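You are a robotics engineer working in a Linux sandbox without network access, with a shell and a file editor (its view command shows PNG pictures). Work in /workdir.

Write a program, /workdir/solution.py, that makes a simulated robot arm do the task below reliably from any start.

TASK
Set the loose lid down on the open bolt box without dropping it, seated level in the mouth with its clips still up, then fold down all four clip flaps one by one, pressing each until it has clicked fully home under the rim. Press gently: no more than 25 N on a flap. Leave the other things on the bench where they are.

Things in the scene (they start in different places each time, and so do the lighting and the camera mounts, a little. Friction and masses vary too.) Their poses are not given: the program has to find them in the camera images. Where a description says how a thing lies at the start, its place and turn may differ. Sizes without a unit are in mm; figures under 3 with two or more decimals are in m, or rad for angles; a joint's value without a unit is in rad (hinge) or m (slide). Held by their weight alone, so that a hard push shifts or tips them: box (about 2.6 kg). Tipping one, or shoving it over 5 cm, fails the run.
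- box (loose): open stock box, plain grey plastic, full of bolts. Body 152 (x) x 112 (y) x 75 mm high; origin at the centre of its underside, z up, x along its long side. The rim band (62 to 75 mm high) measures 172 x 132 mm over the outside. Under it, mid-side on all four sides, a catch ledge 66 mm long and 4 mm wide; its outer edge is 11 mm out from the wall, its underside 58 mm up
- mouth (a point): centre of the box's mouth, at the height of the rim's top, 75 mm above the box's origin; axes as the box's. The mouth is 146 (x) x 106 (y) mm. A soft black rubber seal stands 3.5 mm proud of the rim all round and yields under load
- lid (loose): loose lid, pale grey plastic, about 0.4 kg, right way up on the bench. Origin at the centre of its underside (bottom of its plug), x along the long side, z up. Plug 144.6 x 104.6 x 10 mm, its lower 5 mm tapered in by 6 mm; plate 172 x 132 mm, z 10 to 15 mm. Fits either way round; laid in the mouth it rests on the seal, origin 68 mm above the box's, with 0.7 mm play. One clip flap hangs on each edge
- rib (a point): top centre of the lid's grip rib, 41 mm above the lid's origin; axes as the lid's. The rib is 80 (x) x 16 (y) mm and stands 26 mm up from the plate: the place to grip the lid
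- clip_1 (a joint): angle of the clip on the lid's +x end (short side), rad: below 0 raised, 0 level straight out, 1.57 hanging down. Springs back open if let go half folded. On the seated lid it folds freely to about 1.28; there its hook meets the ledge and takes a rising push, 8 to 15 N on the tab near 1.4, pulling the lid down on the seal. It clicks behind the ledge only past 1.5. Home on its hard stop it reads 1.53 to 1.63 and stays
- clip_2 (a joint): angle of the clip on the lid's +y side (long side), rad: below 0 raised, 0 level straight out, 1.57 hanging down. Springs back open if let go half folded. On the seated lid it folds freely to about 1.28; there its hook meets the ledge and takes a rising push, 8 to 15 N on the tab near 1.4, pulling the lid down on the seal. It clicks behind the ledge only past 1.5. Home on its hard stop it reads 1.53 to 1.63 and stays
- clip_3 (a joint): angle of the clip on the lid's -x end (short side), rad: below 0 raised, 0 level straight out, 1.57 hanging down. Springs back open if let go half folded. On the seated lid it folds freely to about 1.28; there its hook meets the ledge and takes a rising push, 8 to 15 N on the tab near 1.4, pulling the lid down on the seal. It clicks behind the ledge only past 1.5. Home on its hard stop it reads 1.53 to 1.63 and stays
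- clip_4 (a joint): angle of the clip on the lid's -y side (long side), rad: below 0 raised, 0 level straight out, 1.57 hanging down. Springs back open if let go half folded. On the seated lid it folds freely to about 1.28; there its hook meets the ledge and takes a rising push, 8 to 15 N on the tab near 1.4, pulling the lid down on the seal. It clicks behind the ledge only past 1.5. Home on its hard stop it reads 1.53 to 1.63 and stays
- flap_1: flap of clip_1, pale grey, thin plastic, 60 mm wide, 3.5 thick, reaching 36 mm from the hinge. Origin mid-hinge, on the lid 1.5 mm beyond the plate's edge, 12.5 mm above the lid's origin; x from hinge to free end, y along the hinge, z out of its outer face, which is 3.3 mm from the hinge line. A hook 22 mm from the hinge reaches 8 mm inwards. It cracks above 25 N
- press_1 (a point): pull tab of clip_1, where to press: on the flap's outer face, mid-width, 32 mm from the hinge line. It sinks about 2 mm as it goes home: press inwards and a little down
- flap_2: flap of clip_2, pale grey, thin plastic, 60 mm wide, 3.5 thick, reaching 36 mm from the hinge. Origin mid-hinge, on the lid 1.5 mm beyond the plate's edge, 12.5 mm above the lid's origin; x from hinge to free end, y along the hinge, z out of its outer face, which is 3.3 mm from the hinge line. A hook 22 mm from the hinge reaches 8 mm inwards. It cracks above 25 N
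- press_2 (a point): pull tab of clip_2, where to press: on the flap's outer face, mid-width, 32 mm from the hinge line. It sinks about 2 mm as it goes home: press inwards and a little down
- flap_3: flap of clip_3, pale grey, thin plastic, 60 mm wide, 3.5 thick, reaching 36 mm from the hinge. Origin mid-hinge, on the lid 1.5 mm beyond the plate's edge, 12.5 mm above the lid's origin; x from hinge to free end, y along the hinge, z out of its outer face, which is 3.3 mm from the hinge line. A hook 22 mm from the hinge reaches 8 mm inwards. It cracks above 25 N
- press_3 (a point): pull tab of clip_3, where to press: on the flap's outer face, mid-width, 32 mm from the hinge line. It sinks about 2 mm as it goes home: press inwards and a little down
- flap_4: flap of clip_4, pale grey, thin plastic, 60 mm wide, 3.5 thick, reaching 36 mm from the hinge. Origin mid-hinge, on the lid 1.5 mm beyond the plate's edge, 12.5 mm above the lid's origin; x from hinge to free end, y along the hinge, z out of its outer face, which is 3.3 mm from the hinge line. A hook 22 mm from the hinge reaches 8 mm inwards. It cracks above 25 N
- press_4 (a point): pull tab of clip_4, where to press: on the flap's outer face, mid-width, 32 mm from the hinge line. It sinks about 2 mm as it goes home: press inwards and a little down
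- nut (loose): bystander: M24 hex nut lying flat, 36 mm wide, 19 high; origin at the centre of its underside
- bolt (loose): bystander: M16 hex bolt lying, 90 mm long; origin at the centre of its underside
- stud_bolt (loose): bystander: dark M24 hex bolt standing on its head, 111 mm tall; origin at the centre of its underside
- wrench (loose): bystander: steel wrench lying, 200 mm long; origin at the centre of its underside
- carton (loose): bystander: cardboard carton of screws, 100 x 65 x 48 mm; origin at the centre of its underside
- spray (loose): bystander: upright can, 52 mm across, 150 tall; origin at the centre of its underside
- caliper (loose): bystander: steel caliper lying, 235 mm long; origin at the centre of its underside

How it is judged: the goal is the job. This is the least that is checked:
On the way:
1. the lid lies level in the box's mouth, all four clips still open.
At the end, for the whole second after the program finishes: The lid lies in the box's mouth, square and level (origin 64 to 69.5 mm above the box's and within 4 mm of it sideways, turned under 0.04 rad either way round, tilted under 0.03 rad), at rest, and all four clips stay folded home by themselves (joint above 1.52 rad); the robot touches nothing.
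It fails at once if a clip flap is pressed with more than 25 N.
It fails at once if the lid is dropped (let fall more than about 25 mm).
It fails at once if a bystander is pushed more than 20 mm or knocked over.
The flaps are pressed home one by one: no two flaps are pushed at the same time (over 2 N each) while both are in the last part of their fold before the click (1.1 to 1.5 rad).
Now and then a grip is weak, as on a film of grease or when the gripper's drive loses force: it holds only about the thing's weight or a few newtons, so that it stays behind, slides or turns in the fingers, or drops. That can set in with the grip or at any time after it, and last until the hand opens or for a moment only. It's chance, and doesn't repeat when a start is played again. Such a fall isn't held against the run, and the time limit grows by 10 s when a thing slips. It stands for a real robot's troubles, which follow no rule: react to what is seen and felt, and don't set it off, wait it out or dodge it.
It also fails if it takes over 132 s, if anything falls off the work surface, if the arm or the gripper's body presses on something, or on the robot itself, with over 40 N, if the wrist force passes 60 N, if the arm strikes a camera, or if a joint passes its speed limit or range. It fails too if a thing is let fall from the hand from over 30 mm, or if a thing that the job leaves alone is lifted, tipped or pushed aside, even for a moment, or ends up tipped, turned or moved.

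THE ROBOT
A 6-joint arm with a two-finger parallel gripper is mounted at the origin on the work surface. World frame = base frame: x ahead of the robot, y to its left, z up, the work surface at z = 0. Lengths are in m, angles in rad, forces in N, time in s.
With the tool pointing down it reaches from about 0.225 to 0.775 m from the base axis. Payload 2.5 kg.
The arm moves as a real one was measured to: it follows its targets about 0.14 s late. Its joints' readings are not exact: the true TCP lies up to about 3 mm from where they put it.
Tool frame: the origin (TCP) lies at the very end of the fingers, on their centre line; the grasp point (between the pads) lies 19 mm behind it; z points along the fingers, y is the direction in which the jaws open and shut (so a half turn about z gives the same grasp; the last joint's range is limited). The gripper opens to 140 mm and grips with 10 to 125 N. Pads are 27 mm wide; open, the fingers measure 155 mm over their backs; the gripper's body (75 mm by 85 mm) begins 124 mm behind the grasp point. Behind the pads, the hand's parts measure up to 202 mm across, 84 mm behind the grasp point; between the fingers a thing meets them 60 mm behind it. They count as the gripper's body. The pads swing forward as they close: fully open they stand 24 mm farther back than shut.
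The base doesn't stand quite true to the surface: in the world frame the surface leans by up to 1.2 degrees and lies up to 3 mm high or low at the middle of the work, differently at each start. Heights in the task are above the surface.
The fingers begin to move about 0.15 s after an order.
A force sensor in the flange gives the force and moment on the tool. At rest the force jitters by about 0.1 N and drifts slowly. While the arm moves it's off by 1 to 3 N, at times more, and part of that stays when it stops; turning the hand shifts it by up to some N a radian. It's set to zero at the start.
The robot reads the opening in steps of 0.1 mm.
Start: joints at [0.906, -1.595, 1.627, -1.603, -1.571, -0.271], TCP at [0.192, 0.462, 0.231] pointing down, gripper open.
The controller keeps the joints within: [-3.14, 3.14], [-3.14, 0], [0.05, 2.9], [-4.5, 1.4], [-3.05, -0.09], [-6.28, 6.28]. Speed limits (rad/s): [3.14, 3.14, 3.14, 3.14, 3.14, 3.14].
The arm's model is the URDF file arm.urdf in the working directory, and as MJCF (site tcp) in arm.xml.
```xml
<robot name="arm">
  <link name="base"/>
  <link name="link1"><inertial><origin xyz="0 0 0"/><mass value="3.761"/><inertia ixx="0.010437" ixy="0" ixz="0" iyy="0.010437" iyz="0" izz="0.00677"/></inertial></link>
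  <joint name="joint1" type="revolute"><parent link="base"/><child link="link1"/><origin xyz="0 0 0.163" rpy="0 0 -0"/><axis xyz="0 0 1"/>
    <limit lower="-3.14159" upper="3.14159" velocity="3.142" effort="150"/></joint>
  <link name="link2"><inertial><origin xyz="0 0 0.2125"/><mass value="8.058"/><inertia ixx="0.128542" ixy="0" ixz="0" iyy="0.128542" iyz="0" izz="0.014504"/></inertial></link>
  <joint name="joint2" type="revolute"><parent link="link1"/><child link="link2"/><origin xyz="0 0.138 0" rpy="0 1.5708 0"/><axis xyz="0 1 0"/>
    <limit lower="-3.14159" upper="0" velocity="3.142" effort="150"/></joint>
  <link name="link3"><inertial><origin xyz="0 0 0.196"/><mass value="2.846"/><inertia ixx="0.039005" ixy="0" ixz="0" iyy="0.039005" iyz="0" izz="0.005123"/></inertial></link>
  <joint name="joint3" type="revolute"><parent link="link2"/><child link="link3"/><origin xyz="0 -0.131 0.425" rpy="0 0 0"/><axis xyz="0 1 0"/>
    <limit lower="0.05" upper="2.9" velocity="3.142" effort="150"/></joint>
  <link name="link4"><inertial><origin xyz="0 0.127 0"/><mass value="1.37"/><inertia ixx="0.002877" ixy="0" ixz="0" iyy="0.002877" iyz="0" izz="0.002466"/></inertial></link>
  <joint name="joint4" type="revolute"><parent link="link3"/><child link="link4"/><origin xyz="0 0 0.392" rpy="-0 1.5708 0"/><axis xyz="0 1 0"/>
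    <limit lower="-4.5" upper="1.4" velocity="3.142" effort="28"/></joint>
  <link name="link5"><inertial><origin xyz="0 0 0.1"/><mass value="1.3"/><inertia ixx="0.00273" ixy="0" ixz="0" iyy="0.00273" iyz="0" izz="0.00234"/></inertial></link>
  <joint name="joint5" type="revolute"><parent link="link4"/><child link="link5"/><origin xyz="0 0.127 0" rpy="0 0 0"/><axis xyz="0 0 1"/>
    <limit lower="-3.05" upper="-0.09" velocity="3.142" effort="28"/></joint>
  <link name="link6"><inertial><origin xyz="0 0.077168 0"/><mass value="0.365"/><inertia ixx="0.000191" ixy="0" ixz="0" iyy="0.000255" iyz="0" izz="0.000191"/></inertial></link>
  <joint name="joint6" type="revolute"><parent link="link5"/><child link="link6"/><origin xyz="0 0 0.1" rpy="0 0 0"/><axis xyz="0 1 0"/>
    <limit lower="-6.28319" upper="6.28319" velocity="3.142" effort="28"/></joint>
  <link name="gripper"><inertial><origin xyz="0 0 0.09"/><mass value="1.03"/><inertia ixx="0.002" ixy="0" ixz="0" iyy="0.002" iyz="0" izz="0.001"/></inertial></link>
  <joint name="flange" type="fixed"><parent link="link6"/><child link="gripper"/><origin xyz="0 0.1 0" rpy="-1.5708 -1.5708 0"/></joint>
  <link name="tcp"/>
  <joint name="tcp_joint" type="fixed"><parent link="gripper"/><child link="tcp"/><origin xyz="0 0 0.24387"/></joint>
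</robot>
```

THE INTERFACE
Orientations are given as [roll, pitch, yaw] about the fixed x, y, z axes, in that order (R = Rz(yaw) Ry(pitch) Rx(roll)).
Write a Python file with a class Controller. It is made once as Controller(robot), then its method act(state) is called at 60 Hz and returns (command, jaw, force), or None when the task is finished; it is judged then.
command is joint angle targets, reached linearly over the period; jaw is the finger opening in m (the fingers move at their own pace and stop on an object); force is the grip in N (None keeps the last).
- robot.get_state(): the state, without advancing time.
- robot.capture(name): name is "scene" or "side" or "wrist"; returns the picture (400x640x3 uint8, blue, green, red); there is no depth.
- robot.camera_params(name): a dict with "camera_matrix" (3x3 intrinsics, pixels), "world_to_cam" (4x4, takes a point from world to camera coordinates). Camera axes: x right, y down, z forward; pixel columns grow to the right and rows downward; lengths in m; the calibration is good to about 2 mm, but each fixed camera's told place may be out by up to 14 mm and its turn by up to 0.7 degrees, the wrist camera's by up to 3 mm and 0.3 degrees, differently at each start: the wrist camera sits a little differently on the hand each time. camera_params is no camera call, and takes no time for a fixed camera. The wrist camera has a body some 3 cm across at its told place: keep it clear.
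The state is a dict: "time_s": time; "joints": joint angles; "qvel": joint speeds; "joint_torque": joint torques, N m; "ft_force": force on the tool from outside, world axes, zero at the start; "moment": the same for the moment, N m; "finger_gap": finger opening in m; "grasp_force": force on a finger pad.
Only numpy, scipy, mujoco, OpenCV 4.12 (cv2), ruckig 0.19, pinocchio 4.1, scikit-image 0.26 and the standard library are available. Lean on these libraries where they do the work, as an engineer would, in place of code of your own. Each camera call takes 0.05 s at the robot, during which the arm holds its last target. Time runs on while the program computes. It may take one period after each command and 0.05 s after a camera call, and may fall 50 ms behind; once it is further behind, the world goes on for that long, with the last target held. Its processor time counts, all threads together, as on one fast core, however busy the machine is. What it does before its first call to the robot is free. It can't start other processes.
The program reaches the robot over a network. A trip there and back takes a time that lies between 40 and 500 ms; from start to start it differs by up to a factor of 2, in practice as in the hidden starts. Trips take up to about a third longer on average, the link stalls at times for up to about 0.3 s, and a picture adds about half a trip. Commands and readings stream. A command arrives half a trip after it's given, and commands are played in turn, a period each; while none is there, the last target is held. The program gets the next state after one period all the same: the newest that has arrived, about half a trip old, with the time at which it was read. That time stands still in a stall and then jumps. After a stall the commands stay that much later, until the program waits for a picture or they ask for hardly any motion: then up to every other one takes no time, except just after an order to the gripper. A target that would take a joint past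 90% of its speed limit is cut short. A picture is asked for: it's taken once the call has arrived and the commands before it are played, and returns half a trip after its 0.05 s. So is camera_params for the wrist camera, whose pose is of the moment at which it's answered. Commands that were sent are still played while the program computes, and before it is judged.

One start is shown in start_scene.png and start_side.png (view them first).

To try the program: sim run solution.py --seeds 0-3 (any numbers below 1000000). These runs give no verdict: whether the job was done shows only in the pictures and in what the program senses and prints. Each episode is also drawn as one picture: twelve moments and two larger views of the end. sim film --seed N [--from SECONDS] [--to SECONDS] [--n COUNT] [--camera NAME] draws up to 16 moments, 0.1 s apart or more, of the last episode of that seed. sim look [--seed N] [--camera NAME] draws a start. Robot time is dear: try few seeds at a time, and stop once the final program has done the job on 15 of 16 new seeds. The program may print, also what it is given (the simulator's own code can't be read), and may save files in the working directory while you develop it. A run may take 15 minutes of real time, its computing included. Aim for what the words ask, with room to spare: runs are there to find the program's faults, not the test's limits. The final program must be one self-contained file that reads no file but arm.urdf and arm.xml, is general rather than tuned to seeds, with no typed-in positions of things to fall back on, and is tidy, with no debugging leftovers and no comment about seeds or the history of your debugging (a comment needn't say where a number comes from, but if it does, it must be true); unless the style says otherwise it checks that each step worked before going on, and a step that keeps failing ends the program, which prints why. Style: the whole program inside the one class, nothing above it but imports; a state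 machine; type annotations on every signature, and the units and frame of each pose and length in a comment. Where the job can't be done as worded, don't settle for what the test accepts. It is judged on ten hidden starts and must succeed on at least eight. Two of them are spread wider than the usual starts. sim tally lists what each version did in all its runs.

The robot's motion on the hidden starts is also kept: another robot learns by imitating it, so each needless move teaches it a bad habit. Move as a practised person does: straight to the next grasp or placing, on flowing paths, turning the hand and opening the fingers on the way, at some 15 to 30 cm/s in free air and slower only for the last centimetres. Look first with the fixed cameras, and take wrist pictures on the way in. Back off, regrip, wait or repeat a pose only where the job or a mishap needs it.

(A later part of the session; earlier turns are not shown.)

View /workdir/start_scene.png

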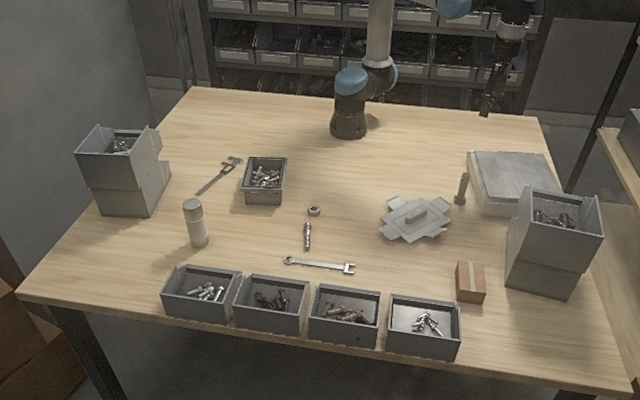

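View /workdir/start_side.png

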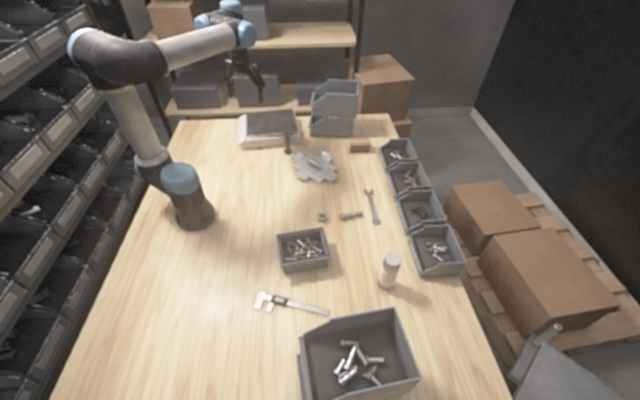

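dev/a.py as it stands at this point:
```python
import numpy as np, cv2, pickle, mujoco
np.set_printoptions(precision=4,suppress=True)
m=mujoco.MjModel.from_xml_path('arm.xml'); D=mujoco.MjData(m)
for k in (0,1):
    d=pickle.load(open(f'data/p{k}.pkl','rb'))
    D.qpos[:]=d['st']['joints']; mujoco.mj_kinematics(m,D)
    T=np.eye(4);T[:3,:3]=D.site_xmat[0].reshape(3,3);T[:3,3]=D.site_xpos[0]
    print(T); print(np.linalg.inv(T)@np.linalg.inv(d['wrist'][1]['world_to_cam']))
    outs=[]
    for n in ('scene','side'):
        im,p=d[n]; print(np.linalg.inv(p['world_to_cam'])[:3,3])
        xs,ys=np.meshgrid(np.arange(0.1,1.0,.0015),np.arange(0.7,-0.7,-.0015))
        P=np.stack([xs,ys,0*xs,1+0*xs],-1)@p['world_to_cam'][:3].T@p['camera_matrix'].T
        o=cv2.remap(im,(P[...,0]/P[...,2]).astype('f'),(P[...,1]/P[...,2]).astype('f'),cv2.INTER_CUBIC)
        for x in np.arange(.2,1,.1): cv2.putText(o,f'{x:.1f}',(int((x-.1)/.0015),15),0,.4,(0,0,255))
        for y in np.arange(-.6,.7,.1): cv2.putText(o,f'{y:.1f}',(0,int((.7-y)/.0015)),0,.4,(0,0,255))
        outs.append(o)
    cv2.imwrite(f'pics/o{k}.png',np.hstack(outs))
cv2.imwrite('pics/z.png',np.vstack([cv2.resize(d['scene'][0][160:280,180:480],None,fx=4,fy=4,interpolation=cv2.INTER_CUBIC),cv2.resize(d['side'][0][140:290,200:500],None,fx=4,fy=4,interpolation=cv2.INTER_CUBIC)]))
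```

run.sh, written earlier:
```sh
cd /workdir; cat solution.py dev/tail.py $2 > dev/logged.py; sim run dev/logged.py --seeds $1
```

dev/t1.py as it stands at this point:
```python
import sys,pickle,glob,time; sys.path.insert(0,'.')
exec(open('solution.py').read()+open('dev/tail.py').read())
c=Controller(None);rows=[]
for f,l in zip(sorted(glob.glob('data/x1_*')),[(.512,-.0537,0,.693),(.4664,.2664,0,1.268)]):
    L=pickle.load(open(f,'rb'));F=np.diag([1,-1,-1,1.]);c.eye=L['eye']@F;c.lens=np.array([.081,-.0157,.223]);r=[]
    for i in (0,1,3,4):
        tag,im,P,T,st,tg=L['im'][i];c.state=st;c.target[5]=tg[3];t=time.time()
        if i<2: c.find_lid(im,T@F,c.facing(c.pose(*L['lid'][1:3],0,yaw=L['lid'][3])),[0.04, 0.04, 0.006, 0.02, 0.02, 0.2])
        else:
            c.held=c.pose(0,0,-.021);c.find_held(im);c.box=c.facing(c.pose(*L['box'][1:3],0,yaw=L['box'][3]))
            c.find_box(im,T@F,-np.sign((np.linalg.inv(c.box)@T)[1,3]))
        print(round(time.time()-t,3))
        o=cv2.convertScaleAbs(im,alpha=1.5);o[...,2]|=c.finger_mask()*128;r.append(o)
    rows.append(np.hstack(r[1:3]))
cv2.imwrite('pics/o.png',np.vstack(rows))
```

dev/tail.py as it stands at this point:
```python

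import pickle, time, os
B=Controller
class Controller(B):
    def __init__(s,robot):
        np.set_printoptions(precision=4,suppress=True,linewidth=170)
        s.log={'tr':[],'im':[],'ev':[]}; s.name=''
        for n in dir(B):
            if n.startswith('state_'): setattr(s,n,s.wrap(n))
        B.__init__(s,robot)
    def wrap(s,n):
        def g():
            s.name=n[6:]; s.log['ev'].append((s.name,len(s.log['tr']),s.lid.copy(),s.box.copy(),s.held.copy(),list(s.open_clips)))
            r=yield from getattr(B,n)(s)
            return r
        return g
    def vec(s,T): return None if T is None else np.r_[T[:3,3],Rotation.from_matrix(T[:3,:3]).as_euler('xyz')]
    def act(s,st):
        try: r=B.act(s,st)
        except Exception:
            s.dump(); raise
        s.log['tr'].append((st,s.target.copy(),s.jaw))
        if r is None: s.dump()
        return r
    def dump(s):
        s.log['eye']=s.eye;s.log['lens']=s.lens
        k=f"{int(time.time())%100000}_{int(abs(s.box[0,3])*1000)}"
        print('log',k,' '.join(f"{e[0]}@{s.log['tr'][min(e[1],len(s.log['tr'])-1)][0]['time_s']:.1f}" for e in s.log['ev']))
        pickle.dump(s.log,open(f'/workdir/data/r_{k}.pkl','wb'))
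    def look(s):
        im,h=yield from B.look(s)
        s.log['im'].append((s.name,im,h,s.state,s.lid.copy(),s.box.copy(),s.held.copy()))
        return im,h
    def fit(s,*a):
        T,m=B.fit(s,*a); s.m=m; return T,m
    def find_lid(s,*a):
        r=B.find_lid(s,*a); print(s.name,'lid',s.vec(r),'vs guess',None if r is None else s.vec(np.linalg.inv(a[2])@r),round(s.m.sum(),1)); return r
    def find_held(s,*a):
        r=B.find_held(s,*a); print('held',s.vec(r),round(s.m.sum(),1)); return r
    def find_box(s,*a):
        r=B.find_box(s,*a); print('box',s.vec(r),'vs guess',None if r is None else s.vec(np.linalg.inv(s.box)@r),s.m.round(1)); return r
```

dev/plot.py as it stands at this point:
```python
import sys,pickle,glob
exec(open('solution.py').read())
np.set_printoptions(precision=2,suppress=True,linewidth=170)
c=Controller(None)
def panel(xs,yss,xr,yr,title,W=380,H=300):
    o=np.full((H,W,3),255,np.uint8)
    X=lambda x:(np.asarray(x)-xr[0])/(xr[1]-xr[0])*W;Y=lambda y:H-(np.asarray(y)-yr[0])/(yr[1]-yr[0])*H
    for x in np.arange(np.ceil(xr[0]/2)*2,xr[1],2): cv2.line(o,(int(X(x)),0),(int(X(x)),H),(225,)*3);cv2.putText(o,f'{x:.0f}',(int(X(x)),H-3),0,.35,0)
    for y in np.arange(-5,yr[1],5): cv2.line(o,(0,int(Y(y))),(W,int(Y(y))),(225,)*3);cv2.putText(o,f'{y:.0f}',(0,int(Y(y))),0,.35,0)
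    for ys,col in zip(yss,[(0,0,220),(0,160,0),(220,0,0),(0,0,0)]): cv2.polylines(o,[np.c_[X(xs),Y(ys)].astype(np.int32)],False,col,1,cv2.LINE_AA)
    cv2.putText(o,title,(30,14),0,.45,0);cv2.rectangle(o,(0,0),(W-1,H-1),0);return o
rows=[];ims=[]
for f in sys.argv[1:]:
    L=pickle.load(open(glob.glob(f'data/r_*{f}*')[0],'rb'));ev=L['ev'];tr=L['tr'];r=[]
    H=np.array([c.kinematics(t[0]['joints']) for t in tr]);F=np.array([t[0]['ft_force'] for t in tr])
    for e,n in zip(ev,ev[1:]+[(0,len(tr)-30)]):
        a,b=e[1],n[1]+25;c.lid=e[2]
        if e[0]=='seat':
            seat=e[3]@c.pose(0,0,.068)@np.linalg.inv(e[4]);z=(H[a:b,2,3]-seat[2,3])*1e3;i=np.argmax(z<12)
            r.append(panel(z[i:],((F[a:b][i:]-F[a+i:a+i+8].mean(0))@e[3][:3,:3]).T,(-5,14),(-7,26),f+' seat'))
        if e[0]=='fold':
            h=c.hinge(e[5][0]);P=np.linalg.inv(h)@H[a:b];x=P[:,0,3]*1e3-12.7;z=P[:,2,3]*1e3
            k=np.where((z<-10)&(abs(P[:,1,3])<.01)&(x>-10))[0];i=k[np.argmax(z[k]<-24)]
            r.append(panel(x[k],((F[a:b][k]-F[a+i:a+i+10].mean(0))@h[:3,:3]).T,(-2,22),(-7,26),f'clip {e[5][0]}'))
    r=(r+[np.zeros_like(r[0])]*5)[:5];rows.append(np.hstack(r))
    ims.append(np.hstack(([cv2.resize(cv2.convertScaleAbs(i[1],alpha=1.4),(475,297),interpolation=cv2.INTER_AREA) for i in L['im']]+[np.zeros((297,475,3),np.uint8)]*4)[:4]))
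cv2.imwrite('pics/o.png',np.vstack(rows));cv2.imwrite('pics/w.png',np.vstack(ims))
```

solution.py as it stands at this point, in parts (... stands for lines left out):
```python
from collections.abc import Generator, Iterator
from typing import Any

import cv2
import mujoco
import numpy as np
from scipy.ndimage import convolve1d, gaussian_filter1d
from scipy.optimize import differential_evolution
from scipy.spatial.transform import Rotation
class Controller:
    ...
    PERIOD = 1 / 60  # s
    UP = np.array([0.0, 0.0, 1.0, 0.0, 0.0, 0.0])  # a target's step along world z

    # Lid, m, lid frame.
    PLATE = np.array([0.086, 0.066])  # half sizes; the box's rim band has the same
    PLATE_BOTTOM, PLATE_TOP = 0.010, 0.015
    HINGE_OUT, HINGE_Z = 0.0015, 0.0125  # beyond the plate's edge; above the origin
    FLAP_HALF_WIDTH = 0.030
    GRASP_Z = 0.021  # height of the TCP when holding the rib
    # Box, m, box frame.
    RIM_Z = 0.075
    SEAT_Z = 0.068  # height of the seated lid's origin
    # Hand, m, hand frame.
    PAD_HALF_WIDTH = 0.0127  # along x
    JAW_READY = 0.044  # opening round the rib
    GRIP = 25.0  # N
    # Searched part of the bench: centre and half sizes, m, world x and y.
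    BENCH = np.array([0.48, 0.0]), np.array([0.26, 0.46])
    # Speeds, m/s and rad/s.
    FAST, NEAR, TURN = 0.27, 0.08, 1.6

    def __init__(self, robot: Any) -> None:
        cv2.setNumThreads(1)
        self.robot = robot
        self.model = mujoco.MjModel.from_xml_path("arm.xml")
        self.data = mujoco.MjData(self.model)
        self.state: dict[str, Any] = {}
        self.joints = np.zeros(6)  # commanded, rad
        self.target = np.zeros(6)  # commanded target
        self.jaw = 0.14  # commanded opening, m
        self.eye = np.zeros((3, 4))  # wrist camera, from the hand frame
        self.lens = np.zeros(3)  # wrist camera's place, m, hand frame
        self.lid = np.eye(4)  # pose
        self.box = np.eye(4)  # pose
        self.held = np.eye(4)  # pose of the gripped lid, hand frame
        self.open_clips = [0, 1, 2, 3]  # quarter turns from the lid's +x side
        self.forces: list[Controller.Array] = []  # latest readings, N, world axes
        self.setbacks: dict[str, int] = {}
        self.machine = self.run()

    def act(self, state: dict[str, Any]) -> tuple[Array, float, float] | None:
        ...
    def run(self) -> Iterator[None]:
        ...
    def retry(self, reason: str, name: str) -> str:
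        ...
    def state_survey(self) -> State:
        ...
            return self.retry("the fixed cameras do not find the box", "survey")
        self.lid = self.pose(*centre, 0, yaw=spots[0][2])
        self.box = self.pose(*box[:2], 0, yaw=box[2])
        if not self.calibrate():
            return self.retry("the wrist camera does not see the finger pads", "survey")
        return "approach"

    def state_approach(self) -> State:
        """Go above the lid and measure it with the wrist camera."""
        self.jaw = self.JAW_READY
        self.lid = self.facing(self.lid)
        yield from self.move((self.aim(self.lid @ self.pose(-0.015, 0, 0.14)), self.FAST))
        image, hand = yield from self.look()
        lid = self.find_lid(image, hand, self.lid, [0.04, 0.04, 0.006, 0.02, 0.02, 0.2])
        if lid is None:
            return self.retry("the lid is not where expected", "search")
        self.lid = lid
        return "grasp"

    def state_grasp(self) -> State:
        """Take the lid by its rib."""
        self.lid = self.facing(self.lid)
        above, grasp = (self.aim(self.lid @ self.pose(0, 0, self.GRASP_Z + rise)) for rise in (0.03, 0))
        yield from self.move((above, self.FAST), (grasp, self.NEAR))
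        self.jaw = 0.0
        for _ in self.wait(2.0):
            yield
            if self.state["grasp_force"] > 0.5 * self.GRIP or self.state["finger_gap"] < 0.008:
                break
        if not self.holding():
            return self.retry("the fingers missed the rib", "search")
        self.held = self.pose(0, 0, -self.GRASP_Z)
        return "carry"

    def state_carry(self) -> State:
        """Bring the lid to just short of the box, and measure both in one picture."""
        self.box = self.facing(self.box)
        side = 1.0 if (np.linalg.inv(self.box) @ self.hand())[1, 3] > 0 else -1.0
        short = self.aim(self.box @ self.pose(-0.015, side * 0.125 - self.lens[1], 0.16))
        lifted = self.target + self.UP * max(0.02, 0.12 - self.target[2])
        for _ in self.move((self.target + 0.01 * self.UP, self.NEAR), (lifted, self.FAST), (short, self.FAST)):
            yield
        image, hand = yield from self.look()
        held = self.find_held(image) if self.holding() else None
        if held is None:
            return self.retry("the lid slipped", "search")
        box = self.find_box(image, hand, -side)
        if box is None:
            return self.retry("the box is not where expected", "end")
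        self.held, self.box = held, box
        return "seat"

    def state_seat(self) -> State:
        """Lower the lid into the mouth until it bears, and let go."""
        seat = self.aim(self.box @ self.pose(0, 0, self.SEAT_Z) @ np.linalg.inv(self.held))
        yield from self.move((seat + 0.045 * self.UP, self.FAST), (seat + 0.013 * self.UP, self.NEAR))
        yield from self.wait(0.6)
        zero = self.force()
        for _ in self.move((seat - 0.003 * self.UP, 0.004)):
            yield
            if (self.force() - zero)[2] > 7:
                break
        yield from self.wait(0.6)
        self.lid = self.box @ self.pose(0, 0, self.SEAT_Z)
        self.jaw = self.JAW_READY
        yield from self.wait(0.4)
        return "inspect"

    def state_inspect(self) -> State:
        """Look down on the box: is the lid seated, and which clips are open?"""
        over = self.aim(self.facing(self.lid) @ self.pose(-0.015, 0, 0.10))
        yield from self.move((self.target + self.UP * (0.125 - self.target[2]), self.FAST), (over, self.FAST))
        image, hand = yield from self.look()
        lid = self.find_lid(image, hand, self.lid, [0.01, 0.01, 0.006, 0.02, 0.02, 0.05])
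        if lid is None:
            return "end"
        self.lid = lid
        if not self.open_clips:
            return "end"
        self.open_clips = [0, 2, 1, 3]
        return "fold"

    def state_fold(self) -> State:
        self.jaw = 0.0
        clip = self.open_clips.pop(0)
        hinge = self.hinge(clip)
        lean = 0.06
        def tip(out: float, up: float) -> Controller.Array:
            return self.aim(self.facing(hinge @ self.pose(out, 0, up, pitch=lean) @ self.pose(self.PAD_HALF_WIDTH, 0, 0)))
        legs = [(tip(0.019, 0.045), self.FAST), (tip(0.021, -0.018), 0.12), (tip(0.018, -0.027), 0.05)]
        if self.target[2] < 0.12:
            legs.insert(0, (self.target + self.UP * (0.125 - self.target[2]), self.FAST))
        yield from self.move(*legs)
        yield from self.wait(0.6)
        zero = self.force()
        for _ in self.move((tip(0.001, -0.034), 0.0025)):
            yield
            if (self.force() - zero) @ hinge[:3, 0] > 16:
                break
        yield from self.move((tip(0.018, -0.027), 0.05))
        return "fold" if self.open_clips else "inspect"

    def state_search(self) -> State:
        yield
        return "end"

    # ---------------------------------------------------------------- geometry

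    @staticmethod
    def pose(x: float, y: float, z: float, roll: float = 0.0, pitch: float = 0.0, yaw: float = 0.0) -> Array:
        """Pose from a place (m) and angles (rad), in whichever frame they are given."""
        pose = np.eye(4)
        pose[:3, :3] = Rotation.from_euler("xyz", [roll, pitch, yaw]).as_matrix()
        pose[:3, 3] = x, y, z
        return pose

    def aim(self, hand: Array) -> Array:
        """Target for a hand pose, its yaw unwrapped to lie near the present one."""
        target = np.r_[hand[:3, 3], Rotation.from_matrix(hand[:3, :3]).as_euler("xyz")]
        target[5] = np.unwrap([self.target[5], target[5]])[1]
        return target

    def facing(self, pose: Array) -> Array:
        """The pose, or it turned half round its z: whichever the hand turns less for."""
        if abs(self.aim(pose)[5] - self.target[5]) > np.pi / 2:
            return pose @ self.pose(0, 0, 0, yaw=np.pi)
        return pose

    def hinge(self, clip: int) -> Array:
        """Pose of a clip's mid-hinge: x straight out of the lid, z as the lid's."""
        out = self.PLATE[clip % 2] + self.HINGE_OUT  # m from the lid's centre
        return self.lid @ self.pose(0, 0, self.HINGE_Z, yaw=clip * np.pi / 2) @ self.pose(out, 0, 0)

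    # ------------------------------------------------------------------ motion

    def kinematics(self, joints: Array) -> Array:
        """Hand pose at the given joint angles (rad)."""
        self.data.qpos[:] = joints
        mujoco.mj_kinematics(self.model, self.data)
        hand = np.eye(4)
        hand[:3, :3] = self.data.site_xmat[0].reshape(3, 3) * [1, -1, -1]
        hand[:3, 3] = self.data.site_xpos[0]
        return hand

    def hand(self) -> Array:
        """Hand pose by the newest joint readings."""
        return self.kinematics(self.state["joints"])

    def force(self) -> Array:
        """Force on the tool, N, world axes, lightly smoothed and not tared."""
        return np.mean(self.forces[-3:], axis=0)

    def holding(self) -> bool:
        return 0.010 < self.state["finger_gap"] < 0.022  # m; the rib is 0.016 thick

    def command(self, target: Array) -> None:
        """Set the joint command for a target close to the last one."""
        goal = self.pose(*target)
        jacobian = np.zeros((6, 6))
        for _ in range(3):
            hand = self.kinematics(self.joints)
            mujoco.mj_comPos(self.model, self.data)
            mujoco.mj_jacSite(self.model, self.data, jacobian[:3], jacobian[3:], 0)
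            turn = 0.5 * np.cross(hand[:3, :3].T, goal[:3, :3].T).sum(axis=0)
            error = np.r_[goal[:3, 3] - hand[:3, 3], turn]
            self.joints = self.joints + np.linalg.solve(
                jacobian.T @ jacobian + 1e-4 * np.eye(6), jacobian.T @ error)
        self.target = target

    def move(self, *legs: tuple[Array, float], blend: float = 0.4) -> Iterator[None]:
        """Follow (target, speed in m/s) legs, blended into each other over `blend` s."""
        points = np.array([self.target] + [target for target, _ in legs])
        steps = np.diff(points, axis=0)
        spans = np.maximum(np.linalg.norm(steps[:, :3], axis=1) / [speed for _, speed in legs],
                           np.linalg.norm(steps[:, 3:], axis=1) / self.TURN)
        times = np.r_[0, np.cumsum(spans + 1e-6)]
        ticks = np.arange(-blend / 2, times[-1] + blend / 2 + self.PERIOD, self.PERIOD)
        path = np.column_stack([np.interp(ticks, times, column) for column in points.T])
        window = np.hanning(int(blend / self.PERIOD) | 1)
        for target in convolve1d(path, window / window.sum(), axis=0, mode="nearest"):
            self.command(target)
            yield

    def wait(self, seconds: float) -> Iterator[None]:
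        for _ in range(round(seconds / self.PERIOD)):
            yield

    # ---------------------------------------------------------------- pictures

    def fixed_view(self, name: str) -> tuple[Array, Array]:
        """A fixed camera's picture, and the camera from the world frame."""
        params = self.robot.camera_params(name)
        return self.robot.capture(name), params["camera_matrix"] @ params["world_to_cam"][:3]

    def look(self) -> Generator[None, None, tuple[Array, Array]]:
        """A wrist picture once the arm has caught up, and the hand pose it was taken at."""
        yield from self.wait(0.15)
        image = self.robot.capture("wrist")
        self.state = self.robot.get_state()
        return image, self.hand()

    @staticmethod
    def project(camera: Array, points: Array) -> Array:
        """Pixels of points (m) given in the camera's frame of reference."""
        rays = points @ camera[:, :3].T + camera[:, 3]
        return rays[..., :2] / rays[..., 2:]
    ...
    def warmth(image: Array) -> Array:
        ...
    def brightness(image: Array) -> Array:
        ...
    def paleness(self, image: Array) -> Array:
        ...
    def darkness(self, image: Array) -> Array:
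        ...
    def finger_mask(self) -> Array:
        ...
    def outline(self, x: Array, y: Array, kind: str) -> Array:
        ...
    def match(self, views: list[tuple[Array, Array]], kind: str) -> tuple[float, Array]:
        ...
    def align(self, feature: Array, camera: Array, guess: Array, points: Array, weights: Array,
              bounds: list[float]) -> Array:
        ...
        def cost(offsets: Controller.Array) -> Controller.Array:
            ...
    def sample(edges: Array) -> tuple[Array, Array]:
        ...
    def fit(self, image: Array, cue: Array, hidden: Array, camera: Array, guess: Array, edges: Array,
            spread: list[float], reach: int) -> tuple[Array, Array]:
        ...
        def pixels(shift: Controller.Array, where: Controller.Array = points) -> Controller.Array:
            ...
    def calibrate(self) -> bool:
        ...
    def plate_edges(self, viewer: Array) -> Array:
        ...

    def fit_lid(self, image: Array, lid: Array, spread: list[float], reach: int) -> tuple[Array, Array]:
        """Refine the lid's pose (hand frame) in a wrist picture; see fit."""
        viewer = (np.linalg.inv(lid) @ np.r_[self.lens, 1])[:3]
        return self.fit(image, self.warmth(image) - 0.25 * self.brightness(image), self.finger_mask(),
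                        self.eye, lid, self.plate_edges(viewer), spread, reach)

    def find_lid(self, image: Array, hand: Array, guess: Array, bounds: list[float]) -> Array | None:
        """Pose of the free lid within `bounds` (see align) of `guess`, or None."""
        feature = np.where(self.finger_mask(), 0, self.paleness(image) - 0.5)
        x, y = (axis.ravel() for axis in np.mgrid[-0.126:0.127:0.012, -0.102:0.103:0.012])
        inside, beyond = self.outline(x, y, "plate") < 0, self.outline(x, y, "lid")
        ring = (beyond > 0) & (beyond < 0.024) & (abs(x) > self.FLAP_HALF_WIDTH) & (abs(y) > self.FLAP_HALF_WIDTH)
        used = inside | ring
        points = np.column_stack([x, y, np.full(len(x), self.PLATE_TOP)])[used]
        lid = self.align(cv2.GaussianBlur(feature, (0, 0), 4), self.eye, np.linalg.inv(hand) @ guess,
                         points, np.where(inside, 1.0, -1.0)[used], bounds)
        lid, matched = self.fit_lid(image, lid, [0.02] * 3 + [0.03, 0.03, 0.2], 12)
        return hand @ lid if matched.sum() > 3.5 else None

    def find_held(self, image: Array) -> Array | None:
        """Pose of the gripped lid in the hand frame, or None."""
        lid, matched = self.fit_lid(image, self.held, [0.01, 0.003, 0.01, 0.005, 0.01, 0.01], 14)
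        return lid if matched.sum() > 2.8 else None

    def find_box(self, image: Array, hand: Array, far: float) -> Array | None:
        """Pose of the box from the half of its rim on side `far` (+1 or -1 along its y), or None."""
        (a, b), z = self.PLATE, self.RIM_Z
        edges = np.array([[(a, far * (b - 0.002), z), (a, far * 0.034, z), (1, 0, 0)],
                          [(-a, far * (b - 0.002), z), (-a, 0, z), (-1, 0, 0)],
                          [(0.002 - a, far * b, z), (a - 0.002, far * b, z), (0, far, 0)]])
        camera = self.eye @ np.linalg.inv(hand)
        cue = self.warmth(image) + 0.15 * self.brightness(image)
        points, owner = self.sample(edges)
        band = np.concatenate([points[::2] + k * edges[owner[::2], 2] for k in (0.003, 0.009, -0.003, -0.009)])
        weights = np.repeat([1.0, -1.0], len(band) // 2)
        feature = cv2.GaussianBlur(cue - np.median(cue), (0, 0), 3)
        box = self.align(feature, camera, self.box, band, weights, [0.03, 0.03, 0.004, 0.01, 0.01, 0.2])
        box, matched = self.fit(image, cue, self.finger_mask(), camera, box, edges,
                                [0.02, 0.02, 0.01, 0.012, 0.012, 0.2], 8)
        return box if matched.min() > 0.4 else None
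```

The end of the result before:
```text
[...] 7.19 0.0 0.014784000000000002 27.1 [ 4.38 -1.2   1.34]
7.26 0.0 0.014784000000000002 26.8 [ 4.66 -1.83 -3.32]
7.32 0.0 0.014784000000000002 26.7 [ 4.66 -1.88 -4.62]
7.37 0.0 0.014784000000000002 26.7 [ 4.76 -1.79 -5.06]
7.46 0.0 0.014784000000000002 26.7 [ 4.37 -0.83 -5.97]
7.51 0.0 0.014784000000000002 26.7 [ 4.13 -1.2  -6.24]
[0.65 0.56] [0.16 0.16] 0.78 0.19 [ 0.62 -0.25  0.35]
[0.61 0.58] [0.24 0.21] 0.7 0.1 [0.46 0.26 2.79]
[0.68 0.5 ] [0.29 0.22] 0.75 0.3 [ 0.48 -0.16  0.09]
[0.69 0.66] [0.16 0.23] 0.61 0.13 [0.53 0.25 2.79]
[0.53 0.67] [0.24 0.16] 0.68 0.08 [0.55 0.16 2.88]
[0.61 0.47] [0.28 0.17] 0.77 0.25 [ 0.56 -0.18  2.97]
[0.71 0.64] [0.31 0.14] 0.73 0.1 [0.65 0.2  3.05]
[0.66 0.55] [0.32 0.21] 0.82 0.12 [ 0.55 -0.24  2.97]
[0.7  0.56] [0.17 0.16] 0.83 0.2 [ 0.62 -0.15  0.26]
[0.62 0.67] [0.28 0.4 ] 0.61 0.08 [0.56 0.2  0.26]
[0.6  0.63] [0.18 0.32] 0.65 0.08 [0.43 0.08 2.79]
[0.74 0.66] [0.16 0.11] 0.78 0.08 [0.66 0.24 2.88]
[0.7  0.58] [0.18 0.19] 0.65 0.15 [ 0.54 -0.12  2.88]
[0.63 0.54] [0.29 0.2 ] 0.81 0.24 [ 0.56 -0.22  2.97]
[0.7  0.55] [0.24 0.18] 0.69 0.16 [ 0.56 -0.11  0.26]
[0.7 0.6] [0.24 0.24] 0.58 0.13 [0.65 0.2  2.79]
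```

```bash
cd /workdir; cat > dev/edit1.py <<'E'
s=open('solution.py').read()
a=s.index("    def state_approach");b=s.index("    # ---------------------------------------------------------------- geometry")
s=s[:a]+'''    def state_approach(self) -> State:
        """Go above the lid and measure it with the wrist camera."""
        self.jaw = self.JAW_READY
        self.lid = self.facing(self.lid)
        yield from self.move((self.aim(self.lid @ self.pose(-0.015, 0, 0.14)), self.FAST))
        image, hand = yield from self.look()
        lid, matched = self.find_lid(image, hand, self.lid, [0.04, 0.04, 0.006, 0.001, 0.001, 0.2])
        if matched < 3.5:
            return self.retry("the lid is not where the fixed cameras saw it", "search")
        self.box[:2, 3] += (lid - self.lid)[:2, 3]  # the fixed cameras err alike on both
        self.lid = lid
        return "grasp"

    def state_grasp(self) -> State:
        """Take the lid by its rib."""
        self.lid = self.facing(self.lid)
        above, grasp = (self.aim(self.lid @ self.pose(0, 0, self.GRASP_Z + rise)) for rise in (0.035, 0))
        yield from self.move((above, self.FAST), (grasp, self.NEAR))
        self.jaw = 0.0
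        for _ in self.wait(2.0):
            yield
            if self.holding() and self.state["grasp_force"] > 0.5 * self.GRIP:
                self.held = self.pose(0, 0, -self.GRASP_Z)
                return "carry"
        return self.retry("no firm grip on the rib", "search")

    def state_carry(self) -> State:
        """Bring the lid to just short of the box, and measure both in one picture."""
        unseen = "the box is not where expected"
        widen = 1 + 0.5 * self.setbacks.get(unseen, 0)  # each miss widens the view
        self.box = self.facing(self.box)
        side = 1.0 if (np.linalg.inv(self.box) @ self.hand())[1, 3] > 0 else -1.0
        short = self.aim(self.box @ self.pose(-0.015, side * 0.125 - self.lens[1], 0.08 + 0.08 * widen))
        legs = [(short, self.FAST)]
        if self.target[2] < 0.15:
            # Rise clear of the box and the bystanders before turning, more so if tilted.
            rise = max(0.04, 0.12 + 0.1 * np.linalg.norm(self.target[3:5]) - self.target[2])  # m
            legs = [(self.target + 0.01 * self.UP, self.NEAR), (self.target + rise * self.UP, self.FAST)] + legs
        if not (yield from self.convey(self.move(*legs))):
            return self.retry("the lid slipped from the fingers", "search")
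        image, hand = yield from self.look()
        held = self.find_held(image)
        if not self.holding():
            return self.retry("the lid slipped from the fingers", "search")
        if held is None:
            return self.retry("the lid cannot be measured in the hand", "carry")
        self.held = held
        box = self.find_box(image, hand, -side, widen)
        if box is None:
            return self.retry(unseen, "carry")
        self.box = box
        return "seat"

    def state_seat(self) -> State:
        """Lower the lid into the mouth until the seal bears it, and let go."""
        seated = self.box @ self.pose(0, 0, self.SEAT_Z)
        seat = self.aim(seated @ np.linalg.inv(self.held))
        # Below `hover`, fingers that had lost the lid would ram the top of its rib.
        hover = seat + max(0.012, self.RIB_TOP + self.held[2, 3] - 0.001) * self.UP
        arrive = chain(self.move((seat + 0.045 * self.UP, self.FAST), (hover, 0.12)), self.settle())
        if not (yield from self.convey(arrive)):
            return self.retry("the lid slipped from the fingers", "search")
        zero = self.force()
        for _ in chain(self.move((seat, 0.018)), self.creep(-self.UP, lead=0.002, length=0.007)):
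            yield
            borne = (self.force() - zero)[2]  # N
            if borne > 14 or (borne > 3.5 and self.hand()[2, 3] < seat[2]) or not self.holding():
                break
        else:
            return self.retry("the lid does not come to rest on the box", "carry")
        yield from self.brake()
        self.lid = seated
        self.jaw = self.JAW_READY
        yield from self.wait(0.2)
        return "check_seat"

    def state_check_seat(self) -> State:
        """Look down on the released lid: it must lie square and level in the mouth."""
        over = self.aim(self.facing(self.lid) @ self.pose(-0.015, 0, 0.09))
        yield from self.move((self.target + 0.03 * self.UP, 0.2), (over, self.FAST))
        image, hand = yield from self.look()
        lid, matched = self.find_lid(image, hand, self.lid, [0.012, 0.012, 0.006, 0.001, 0.001, 0.06])
        if matched < 3.5 or not self.is_seated(lid):
            return self.retry("the lid is not seated", "search")
        self.lid = lid
        return "fold"

    def state_fold(self) -> State:
        """Fold one clip with the edge of the shut fingers and press it onto its stop."""
        self.jaw = 0.0
        heading = self.pose(*self.target)[:3, 0]
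        along = {clip: self.hinge(clip)[:3, 0] @ heading for clip in self.open_clips}
        # Opposite clips share a hand yaw. The one ahead of the hand goes first, which
        # leaves the camera over the lid when the last one is done.
        clip = max(along, key=lambda_free)
        hinge = self.hinge(clip)
        turn = np.linalg.inv(hinge) @ self.facing(hinge)

        def tip(out: float, up: float, lean: float = 0.06) -> Controller.Array:
            """Target with the fingertips' inner edge at (out, up), m, hinge frame, leaning out (rad)."""
            edge = hinge @ self.pose(out, 0, up, pitch=lean)
            return self.aim(self.within_reach(edge @ self.pose(self.PAD_HALF_WIDTH, 0, 0) @ turn))

        # The fingers slide down the tab as they push, which also holds the box down.
        sweep = self.move(*self.rise_to(hinge[2, 3] + 0.045), (tip(0.019, 0.045, 0.0), self.FAST),
                          (tip(0.021, -0.016), 0.13), (tip(0.017, -0.024), 0.04), (tip(0.006, -0.035), 0.016))
        inwards = (tip(0.005, -0.0353) - tip(0.006, -0.035)) / 0.001
        out = yield from self.press(chain(sweep, self.creep(inwards, lead=0.0009, length=0.014)), hinge)
        yield from self.brake()
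        # Where the clip stopped tells how far the box has given way.
        self.lid[:3, 3] += hinge[:3, 0] * np.clip(out - self.FLAP_FACE, -0.012, 0.003)
        self.open_clips.remove(clip)
        self.backoff = 0.008 * np.r_[hinge[:3, 0], 0, 0, 0]
        return "fold" if self.open_clips else "check_clips"

    def state_check_clips(self) -> State:
        """Rise and look: a clip that is not home has sprung open again."""
        square = min((self.facing(self.lid @ self.pose(0, 0, 0, yaw=yaw)) for yaw in (0, np.pi / 2)),
                     key=self.turn_for)
        over = self.aim(self.within_reach(square @ self.pose(-0.063, 0, 0.19)))
        yield from self.move(*self.rise_to(self.lid[2, 3] + 0.05), (over, self.FAST))
        image, hand = yield from self.look()
        lid, matched = self.find_lid(image, hand, self.lid, [0.02, 0.02, 0.006, 0.001, 0.001, 0.12])
        if matched < 3.5:
            return self.retry("the closed lid cannot be seen", "check_clips")
        self.lid = lid
        self.open_clips = [clip for clip in range(4) if self.sticks_out(image, hand, clip)]
        if self.open_clips:
            return self.retry("a clip has sprung open", "fold")
        print("Done: the lid is seated and all four clips are home.")
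        return "end"

    def state_search(self) -> State:
        """After a mishap, find the lid however it lies, from high above."""
        unseen = "the lid cannot be found"
        self.jaw = self.JAW_READY
        if self.setbacks.get(unseen):
            views = [self.fixed_view(name) for name in ("scene", "side")]
            _, spot = max((self.match([view], "lid") for view in views), key=itemgetter(0))
            self.lid = self.pose(*spot[:2], 0)
        guess = self.pose(*self.lid[:2, 3], 0.045, yaw=self.target[5])
        over = self.aim(self.within_reach(guess @ self.pose(-0.05, 0, 0.24)))
        yield from self.wait(0.2)
        yield from self.move(*self.rise_to(0.14), (over, self.FAST))
        image, hand = yield from self.look()
        lid, matched = max((self.find_lid(image, hand, guess @ self.pose(0, 0, 0, yaw=yaw),
                                          [0.1, 0.1, 0.05, tilt, tilt, 0.5])
                            for yaw in np.arange(4) * np.pi / 4 for tilt in (0.1, 0.4, 0.7)), key=itemgetter(1))
        if matched < 4.5:
            return self.retry(unseen, "search")
        self.lid = lid
        return "fold" if self.is_seated(lid) else "grasp"

    # ------------------------------------------------------------ felt motions

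    def convey(self, motion: Iterator[None]) -> Generator[None, None, bool]:
        """Run a motion with the lid in hand; stop and return False if the lid is lost."""
        for _ in motion:
            yield
            if not self.holding():
                yield from self.brake()
                return False
            self.lid = self.hand() @ self.held
        return True

    def press(self, motion: Iterator[None], hinge: Array) -> Generator[None, None, float]:
        """Run a motion against a clip until it has clicked and is felt on its stop.

        The push rises over the ledge, falls away at the click and rises again at the
        stop. Returns how far out from the hinge (m) the fingertips then were.
        """
        to_hinge = np.linalg.inv(hinge)
        zero, peak, trough, out = self.force(), 0.0, None, self.FLAP_FACE
        for _ in motion:
            yield
            out, _, up = (to_hinge @ self.hand())[:3, 3] - [self.PAD_HALF_WIDTH, 0, 0]
            if up > -0.023 or out < -0.03:  # still on the way: no load yet
                zero = np.mean(self.forces, axis=0)
                continue
            load = self.force() - zero
            push = load @ hinge[:3, 0]  # N
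            if np.linalg.norm(load) > self.PRESS_LIMIT:
                break
            if trough is None:
                peak = max(peak, push)
                if peak - push > max(2.0, 0.5 * peak) or (out < 0.0065 and peak < 2.0):
                    trough = push
            else:
                trough = min(trough, push)
                if push - trough > 3.0:
                    break
        return out

'''.replace("clip = max(along, key=lambda_free)","_, clip = max((abs(value) + 0.1 * value, clip) for clip, value in along.items())")+s[b:]
a=s.index("    def facing");b=s.index("    def hinge")
s=s[:a]+'''    def turn_for(self, pose: Array) -> float:
        """Cost (rad) of turning the hand to a pose; ties go to the unwound wrist."""
        yaw = self.aim(pose)[5]
        return abs(yaw - self.target[5]) + 0.05 * abs(yaw)

    def facing(self, pose: Array) -> Array:
        """The pose, or it turned half round its z: whichever the hand turns less for."""
        return min(pose, pose @ self.pose(0, 0, 0, yaw=np.pi), key=self.turn_for)

    def within_reach(self, hand: Array) -> Array:
        """The hand pose, leaned towards the base about the TCP if the arm would be at full stretch."""
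        length, shoulder, sideways, link, arm = 0.344, 0.163, 0.134, 0.100, 0.800  # m, along the arm
        wrist = hand[:3, 3] + length * hand[:3, 2]  # m, world
        radius = np.linalg.norm(wrist[:2])
        excess = radius - np.hypot(np.sqrt(arm ** 2 - (wrist[2] - shoulder) ** 2) + link, sideways)
        lean = Rotation.from_rotvec(np.cross(wrist / radius, [0, 0, 1]) * max(0.0, excess) / length)
        leaned = hand.copy()
        leaned[:3, :3] = lean.as_matrix() @ hand[:3, :3]
        return leaned

    def is_seated(self, lid: Array) -> bool:
        """Whether a measured lid pose is the seated one, as far as the camera can tell."""
        local = np.linalg.inv(self.box) @ lid  # box frame
        return bool(np.linalg.norm(local[:2, 3]) < 0.006 and -0.006 < local[2, 3] - self.SEAT_Z < 0.002
                    and np.linalg.norm(local[:2, 2]) < 0.045 and abs(local[1, 0]) < 0.04)

'''+s[b:]
a=s.index("        self.target = target\n");b=s.index("    def move(")
s=s[:a]+'''        self.step, self.target = target - self.target, target

    def rise_to(self, height: float) -> list[tuple[Array, float]]:
        """Legs that take the fingers off what they touch and straight up to a world height (m)."""
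        clear, self.backoff = self.target + self.backoff, np.zeros(6)
        if clear[2] > height:
            return []
        return [(clear, self.NEAR), (clear + (height - clear[2]) * self.UP, self.FAST)]

'''+s[b:]
a=s.index("    def wait(")
s=s[:a]+'''    def creep(self, way: Array, lead: float, length: float) -> Iterator[None]:
        """Advance along `way` (a target's step per m) for at most `length` m.

        The command never leads the reported position by more than `lead` m. That
        bounds the force on a stiff obstacle, however late the readings come.
        """
        start, sent = self.target, 0.0
        for _ in self.wait(12.0):
            reached = (self.hand()[:3, 3] - start[:3]) @ way[:3] / (way[:3] @ way[:3])
            if reached > length:
                return
            sent += max(0.0, reached + lead - sent) * 0.2
            self.command(start + sent * way)
            yield

    def brake(self) -> Iterator[None]:
        """Come smoothly to rest from the present speed, at about 1.5 m/s^2."""
        step = self.step
        periods = int(np.linalg.norm(step[:3]) / (1.5 * self.PERIOD ** 2))
        for share in np.linspace(1, 0, periods + 2)[1:]:
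            self.command(self.target + share * step)
            yield

    def settle(self) -> Iterator[None]:
        """Hold until the readings show the hand at its target."""
        for _ in self.wait(2.0):
            if np.linalg.norm(self.hand()[:3, 3] - self.target[:3]) < 0.0012:
                return
            yield

'''+s[a:]
s=s.replace("from typing import Any","from itertools import chain\nfrom operator import itemgetter\nfrom typing import Any")
s=s.replace("    FLAP_HALF_WIDTH = 0.030\n","    FLAP_HALF_WIDTH = 0.030\n    FLAP_FACE = 0.0033  # from the hinge line to the flap's outer face\n    RIB_TOP = 0.041\n")
s=s.replace("    GRIP = 25.0  # N\n","    # Forces, N.\n    GRIP = 20.0  # light, so that the rib slides in the pads before anything is overloaded\n    PRESS_LIMIT = 20.0\n")
s=s.replace("        self.jaw = 0.14 ","        self.step = np.zeros(6)  # its change in the last period\n        self.backoff = np.zeros(6)  # change of target that frees the fingers from a clip\n        self.jaw = 0.14 ")
s=s.replace('''bounds: list[float]) -> Array | None:
        """Pose of the free lid within `bounds` (see align) of `guess`, or None."""''','''bounds: list[float]) -> tuple[Array, float]:
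        """Pose of the free lid within `bounds` (see align) of `guess`, and how many of its 8 edges fit."""''')
s=s.replace('''[0.02] * 3 + [0.03, 0.03, 0.2], 12)
        return hand @ lid if matched.sum() > 3.5 else None''','''[0.02] * 3 + [0.02 + bounds[3], 0.02 + bounds[4], 0.2], 12)
        return hand @ lid, matched.sum()''')
s=s.replace('''        lid, matched = self.fit_lid(image, self.held, [0.01, 0.003, 0.01, 0.005, 0.01, 0.01], 14)
        return lid if matched.sum() > 2.8 else None''','''        lid, matched = self.fit_lid(image, self.held, [0.01, 0.003, 0.01, 0.005, 0.012, 0.01], 14)
        if matched.sum() > 3.0:
            return lid
        # It may have slid or swung between the pads.
        lid, count = self.find_lid(image, np.eye(4), self.held, [0.03, 0.002, 0.02, 0.001, 0.4, 0.02])
        return lid if count > 2.5 else None''')
s=s.replace("hand: Array, far: float) ->","hand: Array, far: float, widen: float) ->")
s=s.replace("(-a, 0, z), (-1","(-a, far * 0.012, z), (-1")
s=s.replace("[0.03, 0.03, 0.004, 0.01, 0.01, 0.2])","\n                         [0.025 * widen, 0.025 * widen, 0.004, 0.001, 0.001, 0.17 * widen])").replace("weights, \n","weights,\n")
s=s.replace("matched.min() > 0.4 else None\n",'''matched.min() > 0.35 else None

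    def sticks_out(self, image: Array, hand: Array, clip: int) -> bool:
        """Whether a flap-wide pale patch stands out from the lid's edge at this clip."""
        camera = self.eye @ np.linalg.inv(hand) @ self.hinge(clip)
        out, side = np.mgrid[0.014:0.023:0.002, -0.044:0.045:0.002]  # m, hinge frame
        pixels = self.project(camera, np.stack([out, side, 0.4 * out], axis=-1)).astype(np.float32)
        pale = cv2.remap(self.paleness(image), pixels, None, cv2.INTER_LINEAR)
        return bool(pale[abs(side) < 0.025].mean() - pale[abs(side) > 0.035].mean() > 0.4)
''')
open('solution.py','w').write(s)
t=open('dev/tail.py').read()
t=t.replace("""r=B.find_lid(s,*a); print(s.name,'lid',s.vec(r),'vs guess',None if r is None else s.vec(np.linalg.inv(a[2])@r),round(s.m.sum(),1)); return r""","""r,m=B.find_lid(s,*a); print(s.name,'lid',s.vec(r),'vs guess',s.vec(np.linalg.inv(a[2])@r),round(m,1)); return r,m
    def press(s,m,h):
        a=len(s.log['tr']); r=yield from B.press(s,m,h); s.log.setdefault('press',[]).append((a,len(s.log['tr']),h.copy(),r)); return r""")
open('dev/tail.py','w').write(t)
p=open('dev/plot.py').read()
p=p.replace("h=c.hinge(e[5][0]);","h=[q[2] for q in L['press'] if abs(q[0]-a)<3][0];b+=20;").replace("f'clip {e[5][0]}'","f'{(b-a-45)/60:.1f}s'").replace("z[k]<-24)]","z[k]<-23)]-10").replace("z<12","z<21").replace("(-5,14)","(-5,22)")
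open('dev/plot.py','w').write(p)
E
python dev/edit1.py; bash dev/run.sh 2-5
```

```text
seed 2: ran (56.92 s, 0.66 s of it while the program computed)
  peaks (forces smoothed over 0.04 s; joint_speed as a share of its limit): {'wrist_N': 28.36, 'joint_speed': 0.61}
  printed:
    approach lid [ 0.4623 -0.2687 -0.0059 -0.0015 -0.0081  0.6571] vs guess [-0.0212 -0.0039 -0.0059 -0.0015 -0.0081 -0.041 ] 4.9
    held [ 0.0002  0.0003 -0.0211  0.     -0.0018 -0.0032] 4.0
    box [ 0.5241  0.2441  0.0014  0.0002  0.0012 -0.3348] vs guess [0.0062 0.0116 0.0014 0.0002 0.0012 0.0143] [0.9 0.5 0.9]
    check_seat lid [ 0.5248  0.2502  0.0699  0.0011 -0.0059 -0.3288] vs guess [-0.0014  0.006   0.0005  0.0009 -0.0071  0.006 ] 4.8
    Trying again: the lid is not seated
    search lid [ 0.5245  0.2501  0.0707  0.0089 -0.0117 -0.328 ] vs guess [-0.0016  0.0058  0.0257  0.0089 -0.0117  0.0068] 7.9
    search lid [ 0.5245  0.2501  0.0707  0.0093 -0.0116 -0.328 ] vs guess [-0.0016  0.0058  0.0257  0.0093 -0.0116  0.0068] 7.9
    search lid [ 0.5245  0.2501  0.0707  0.0094 -0.0117 -0.328 ] vs guess [-0.0016  0.0058  0.0257  0.0094 -0.0117  0.0068] 7.9
    search lid [ 0.5234  0.2467  0.0875 -0.2968 -0.0519  0.8592] vs guess [ 0.0005  0.0027  0.0425 -0.2968 -0.0519  0.4086] 1.1
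    search lid [ 0.5249  0.2453  0.1024 -0.3784 -0.1356  0.8502] vs guess [ 0.0012  0.0008  0.0574 -0.3784 -0.1356  0.3996] 1.4
    search lid [ 0.526   0.2556  0.0837  0.5378 -0.0653  0.8516] vs guess [ 0.0067  0.0096  0.0387  0.5378 -0.0653  0.401 ] 1.2
    search lid [ 0.5256  0.2474  0.0927 -0.307  -0.0911  0.8459] vs guess [ 0.0036 -0.0002  0.0477 -0.307  -0.0911 -0.3901] 1.1
    search lid [0.5384 0.2538 0.1379 0.1963 0.5132 1.1775] vs guess [ 0.0139 -0.0103  0.0929  0.1963  0.5132 -0.0585] 2.5
    search lid [ 0.5336  0.2395  0.1135  0.3328 -0.5504  1.4536] vs guess [-0.0012 -0.0104  0.0685  0.3328 -0.5504  0.2177] 1.3
    search lid [ 0.526   0.2518  0.0899 -0.3526 -0.0178  1.6301] vs guess [ 0.0061 -0.005   0.0449 -0.3526 -0.0178 -0.3913] 1.1
    search lid [ 0.5254  0.252   0.0957 -0.4134  0.0339  1.6363] vs guess [ 0.0066 -0.0045  0.0507 -0.4134  0.0339 -0.3851] 0.9
    search lid [ 0.5261  0.248   0.1097 -0.4915  0.1079  1.6534] vs guess [ 0.0027 -0.0034  0.0647 -0.4915  0.1079 -0.368 ] 1.4
    held [ 0.0004 -0.     -0.0222 -0.      0.002  -0.0006] 4.0
    box [ 0.5256  0.2503  0.0019  0.0014 -0.0008 -0.3319] vs guess [-0.0006  0.0063  0.0005  0.0012 -0.002   0.0029] [1. 1. 1.]
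    check_seat lid [ 0.5257  0.2501  0.07    0.0031 -0.004  -0.3305] vs guess [ 0.0002 -0.0001  0.0001  0.0017 -0.0031  0.0013] 4.8
    check_clips lid [ 0.526   0.2487  0.0686 -0.0003 -0.0148 -0.33  ] vs guess [-0.0002 -0.     -0.0014 -0.0034 -0.0109  0.0006] 8.0
    Done: the lid is seated and all four clips are home.
    log 18297_525 survey@0.0 approach@0.0 grasp@5.7 carry@8.2 seat@10.8 check_seat@14.8 search@15.7 grasp@17.6 carry@21.1 seat@22.4 check_seat@27.2 fold@28.1 fold@34.2 fold@40.6 fold@46.5 check_clips@53.0
seed 3: ran (13.8 s, 0.05 s of it while the program computed)
  peaks (forces smoothed over 0.04 s; joint_speed as a share of its limit): {'wrist_N': 6.06, 'joint_speed': 0.64}
  printed:
    approach lid [ 0.572   0.1014 -0.0027 -0.0019  0.0031  1.9525] vs guess [ 0.0083  0.0012 -0.0027 -0.0019  0.0031  0.0327] 5.6
    held [ 0.0008 -0.0002 -0.0205  0.0001 -0.0006 -0.0077] 3.9
    box None vs guess None [1.  0.2 1. ]
    Trying again: the box is not where expected
    held [ 0.0007 -0.0002 -0.0205  0.0001 -0.0014 -0.0068] 4.0
    box None vs guess None [0.7 0.  0.3]
    Trying again: the box is not where expected
    held [ 0.0007 -0.0003 -0.0207  0.0001 -0.0007 -0.0072] 3.7
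    box None vs guess None [1.  0.  0.7]
    Trying again: the box is not where expected
    held [ 0.0016  0.0005 -0.0205  0.0003 -0.0014 -0.0198] 3.7
    box None vs guess None [1.  0.  0.7]
    Giving up: the box is not where expected
    log 18238_475 survey@0.0 approach@0.0 grasp@4.2 carry@6.4 carry@8.2 carry@9.4 carry@10.7
seed 4: ran (42.59 s, 0.14 s of it while the program computed)
  peaks (forces smoothed over 0.04 s; joint_speed as a share of its limit): {'wrist_N': 17.77, 'joint_speed': 0.48}
  printed:
    approach lid [ 0.5672 -0.0977 -0.0011 -0.0015  0.0018  1.6084] vs guess [-0.0032 -0.017  -0.0011 -0.0015  0.0018 -0.0496] 5.4
    carry lid [ 0.0028 -0.0011 -0.0175  0.0107 -0.0279 -0.0063] vs guess [ 0.0028 -0.0011  0.0035  0.0107 -0.0279 -0.0063] 3.2
    held [ 0.0028 -0.0011 -0.0175  0.0107 -0.0279 -0.0063] 3.2
    box [ 0.5621  0.1662 -0.0021 -0.0009 -0.0018  2.8092] vs guess [ 0.004  -0.0029 -0.0021 -0.0009 -0.0018 -0.0706] [1. 1. 1.]
    check_seat lid [ 0.5616  0.1643  0.0668 -0.0012 -0.0002  2.8051] vs guess [-0.      0.0018  0.0008 -0.0003  0.0016 -0.0041] 4.1
    check_clips lid [ 0.5607  0.163   0.065  -0.0069  0.0063  2.8059] vs guess [-0.0007  0.0017 -0.0017 -0.0057  0.0065  0.0008] 6.6
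    Done: the lid is seated and all four clips are home.
    log 18282_562 survey@0.0 approach@0.0 grasp@5.0 carry@7.5 seat@9.3 check_seat@13.6 fold@14.5 fold@19.5 fold@25.5 fold@32.2 check_clips@38.8
seed 5: ran (43.53 s, 0.11 s of it while the program computed)
  peaks (forces smoothed over 0.04 s; joint_speed as a share of its limit): {'wrist_N': 17.21, 'joint_speed': 0.52}
  printed:
    approach lid [ 0.5099  0.2355  0.0016 -0.0026 -0.017   0.8583] vs guess [ 0.0019 -0.0061  0.0016 -0.0026 -0.017  -0.0144] 5.1
    held [-0.0009 -0.0006 -0.02   -0.      0.0007  0.0047] 4.0
    box [ 0.567  -0.182  -0.0058  0.0018 -0.002  -0.1784] vs guess [-0.0036  0.0039 -0.0058  0.0018 -0.002  -0.0039] [1. 1. 1.]
    check_seat lid [ 0.567  -0.1815  0.0629 -0.0023 -0.006  -0.1803] vs guess [ 0.      0.0006  0.0006 -0.0041 -0.004  -0.0019] 4.7
    check_clips lid [ 0.568  -0.1819  0.0617 -0.0026 -0.0112 -0.176 ] vs guess [-0.0002 -0.0003 -0.0012 -0.0003 -0.0052  0.0042] 8.0
    Done: the lid is seated and all four clips are home.
    log 18283_567 survey@0.0 approach@0.0 grasp@4.1 carry@6.6 seat@8.8 check_seat@13.6 fold@14.5 fold@19.7 fold@25.8 fold@33.0 check_clips@39.7
seed 2 drawn, picture: /workdir/pics/film_24_2.png
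seed 3 drawn, picture: /workdir/pics/film_24_3.png
seed 4 drawn, picture: /workdir/pics/film_24_4.png
seed 5 drawn, picture: /workdir/pics/film_24_5.png
4 run
```

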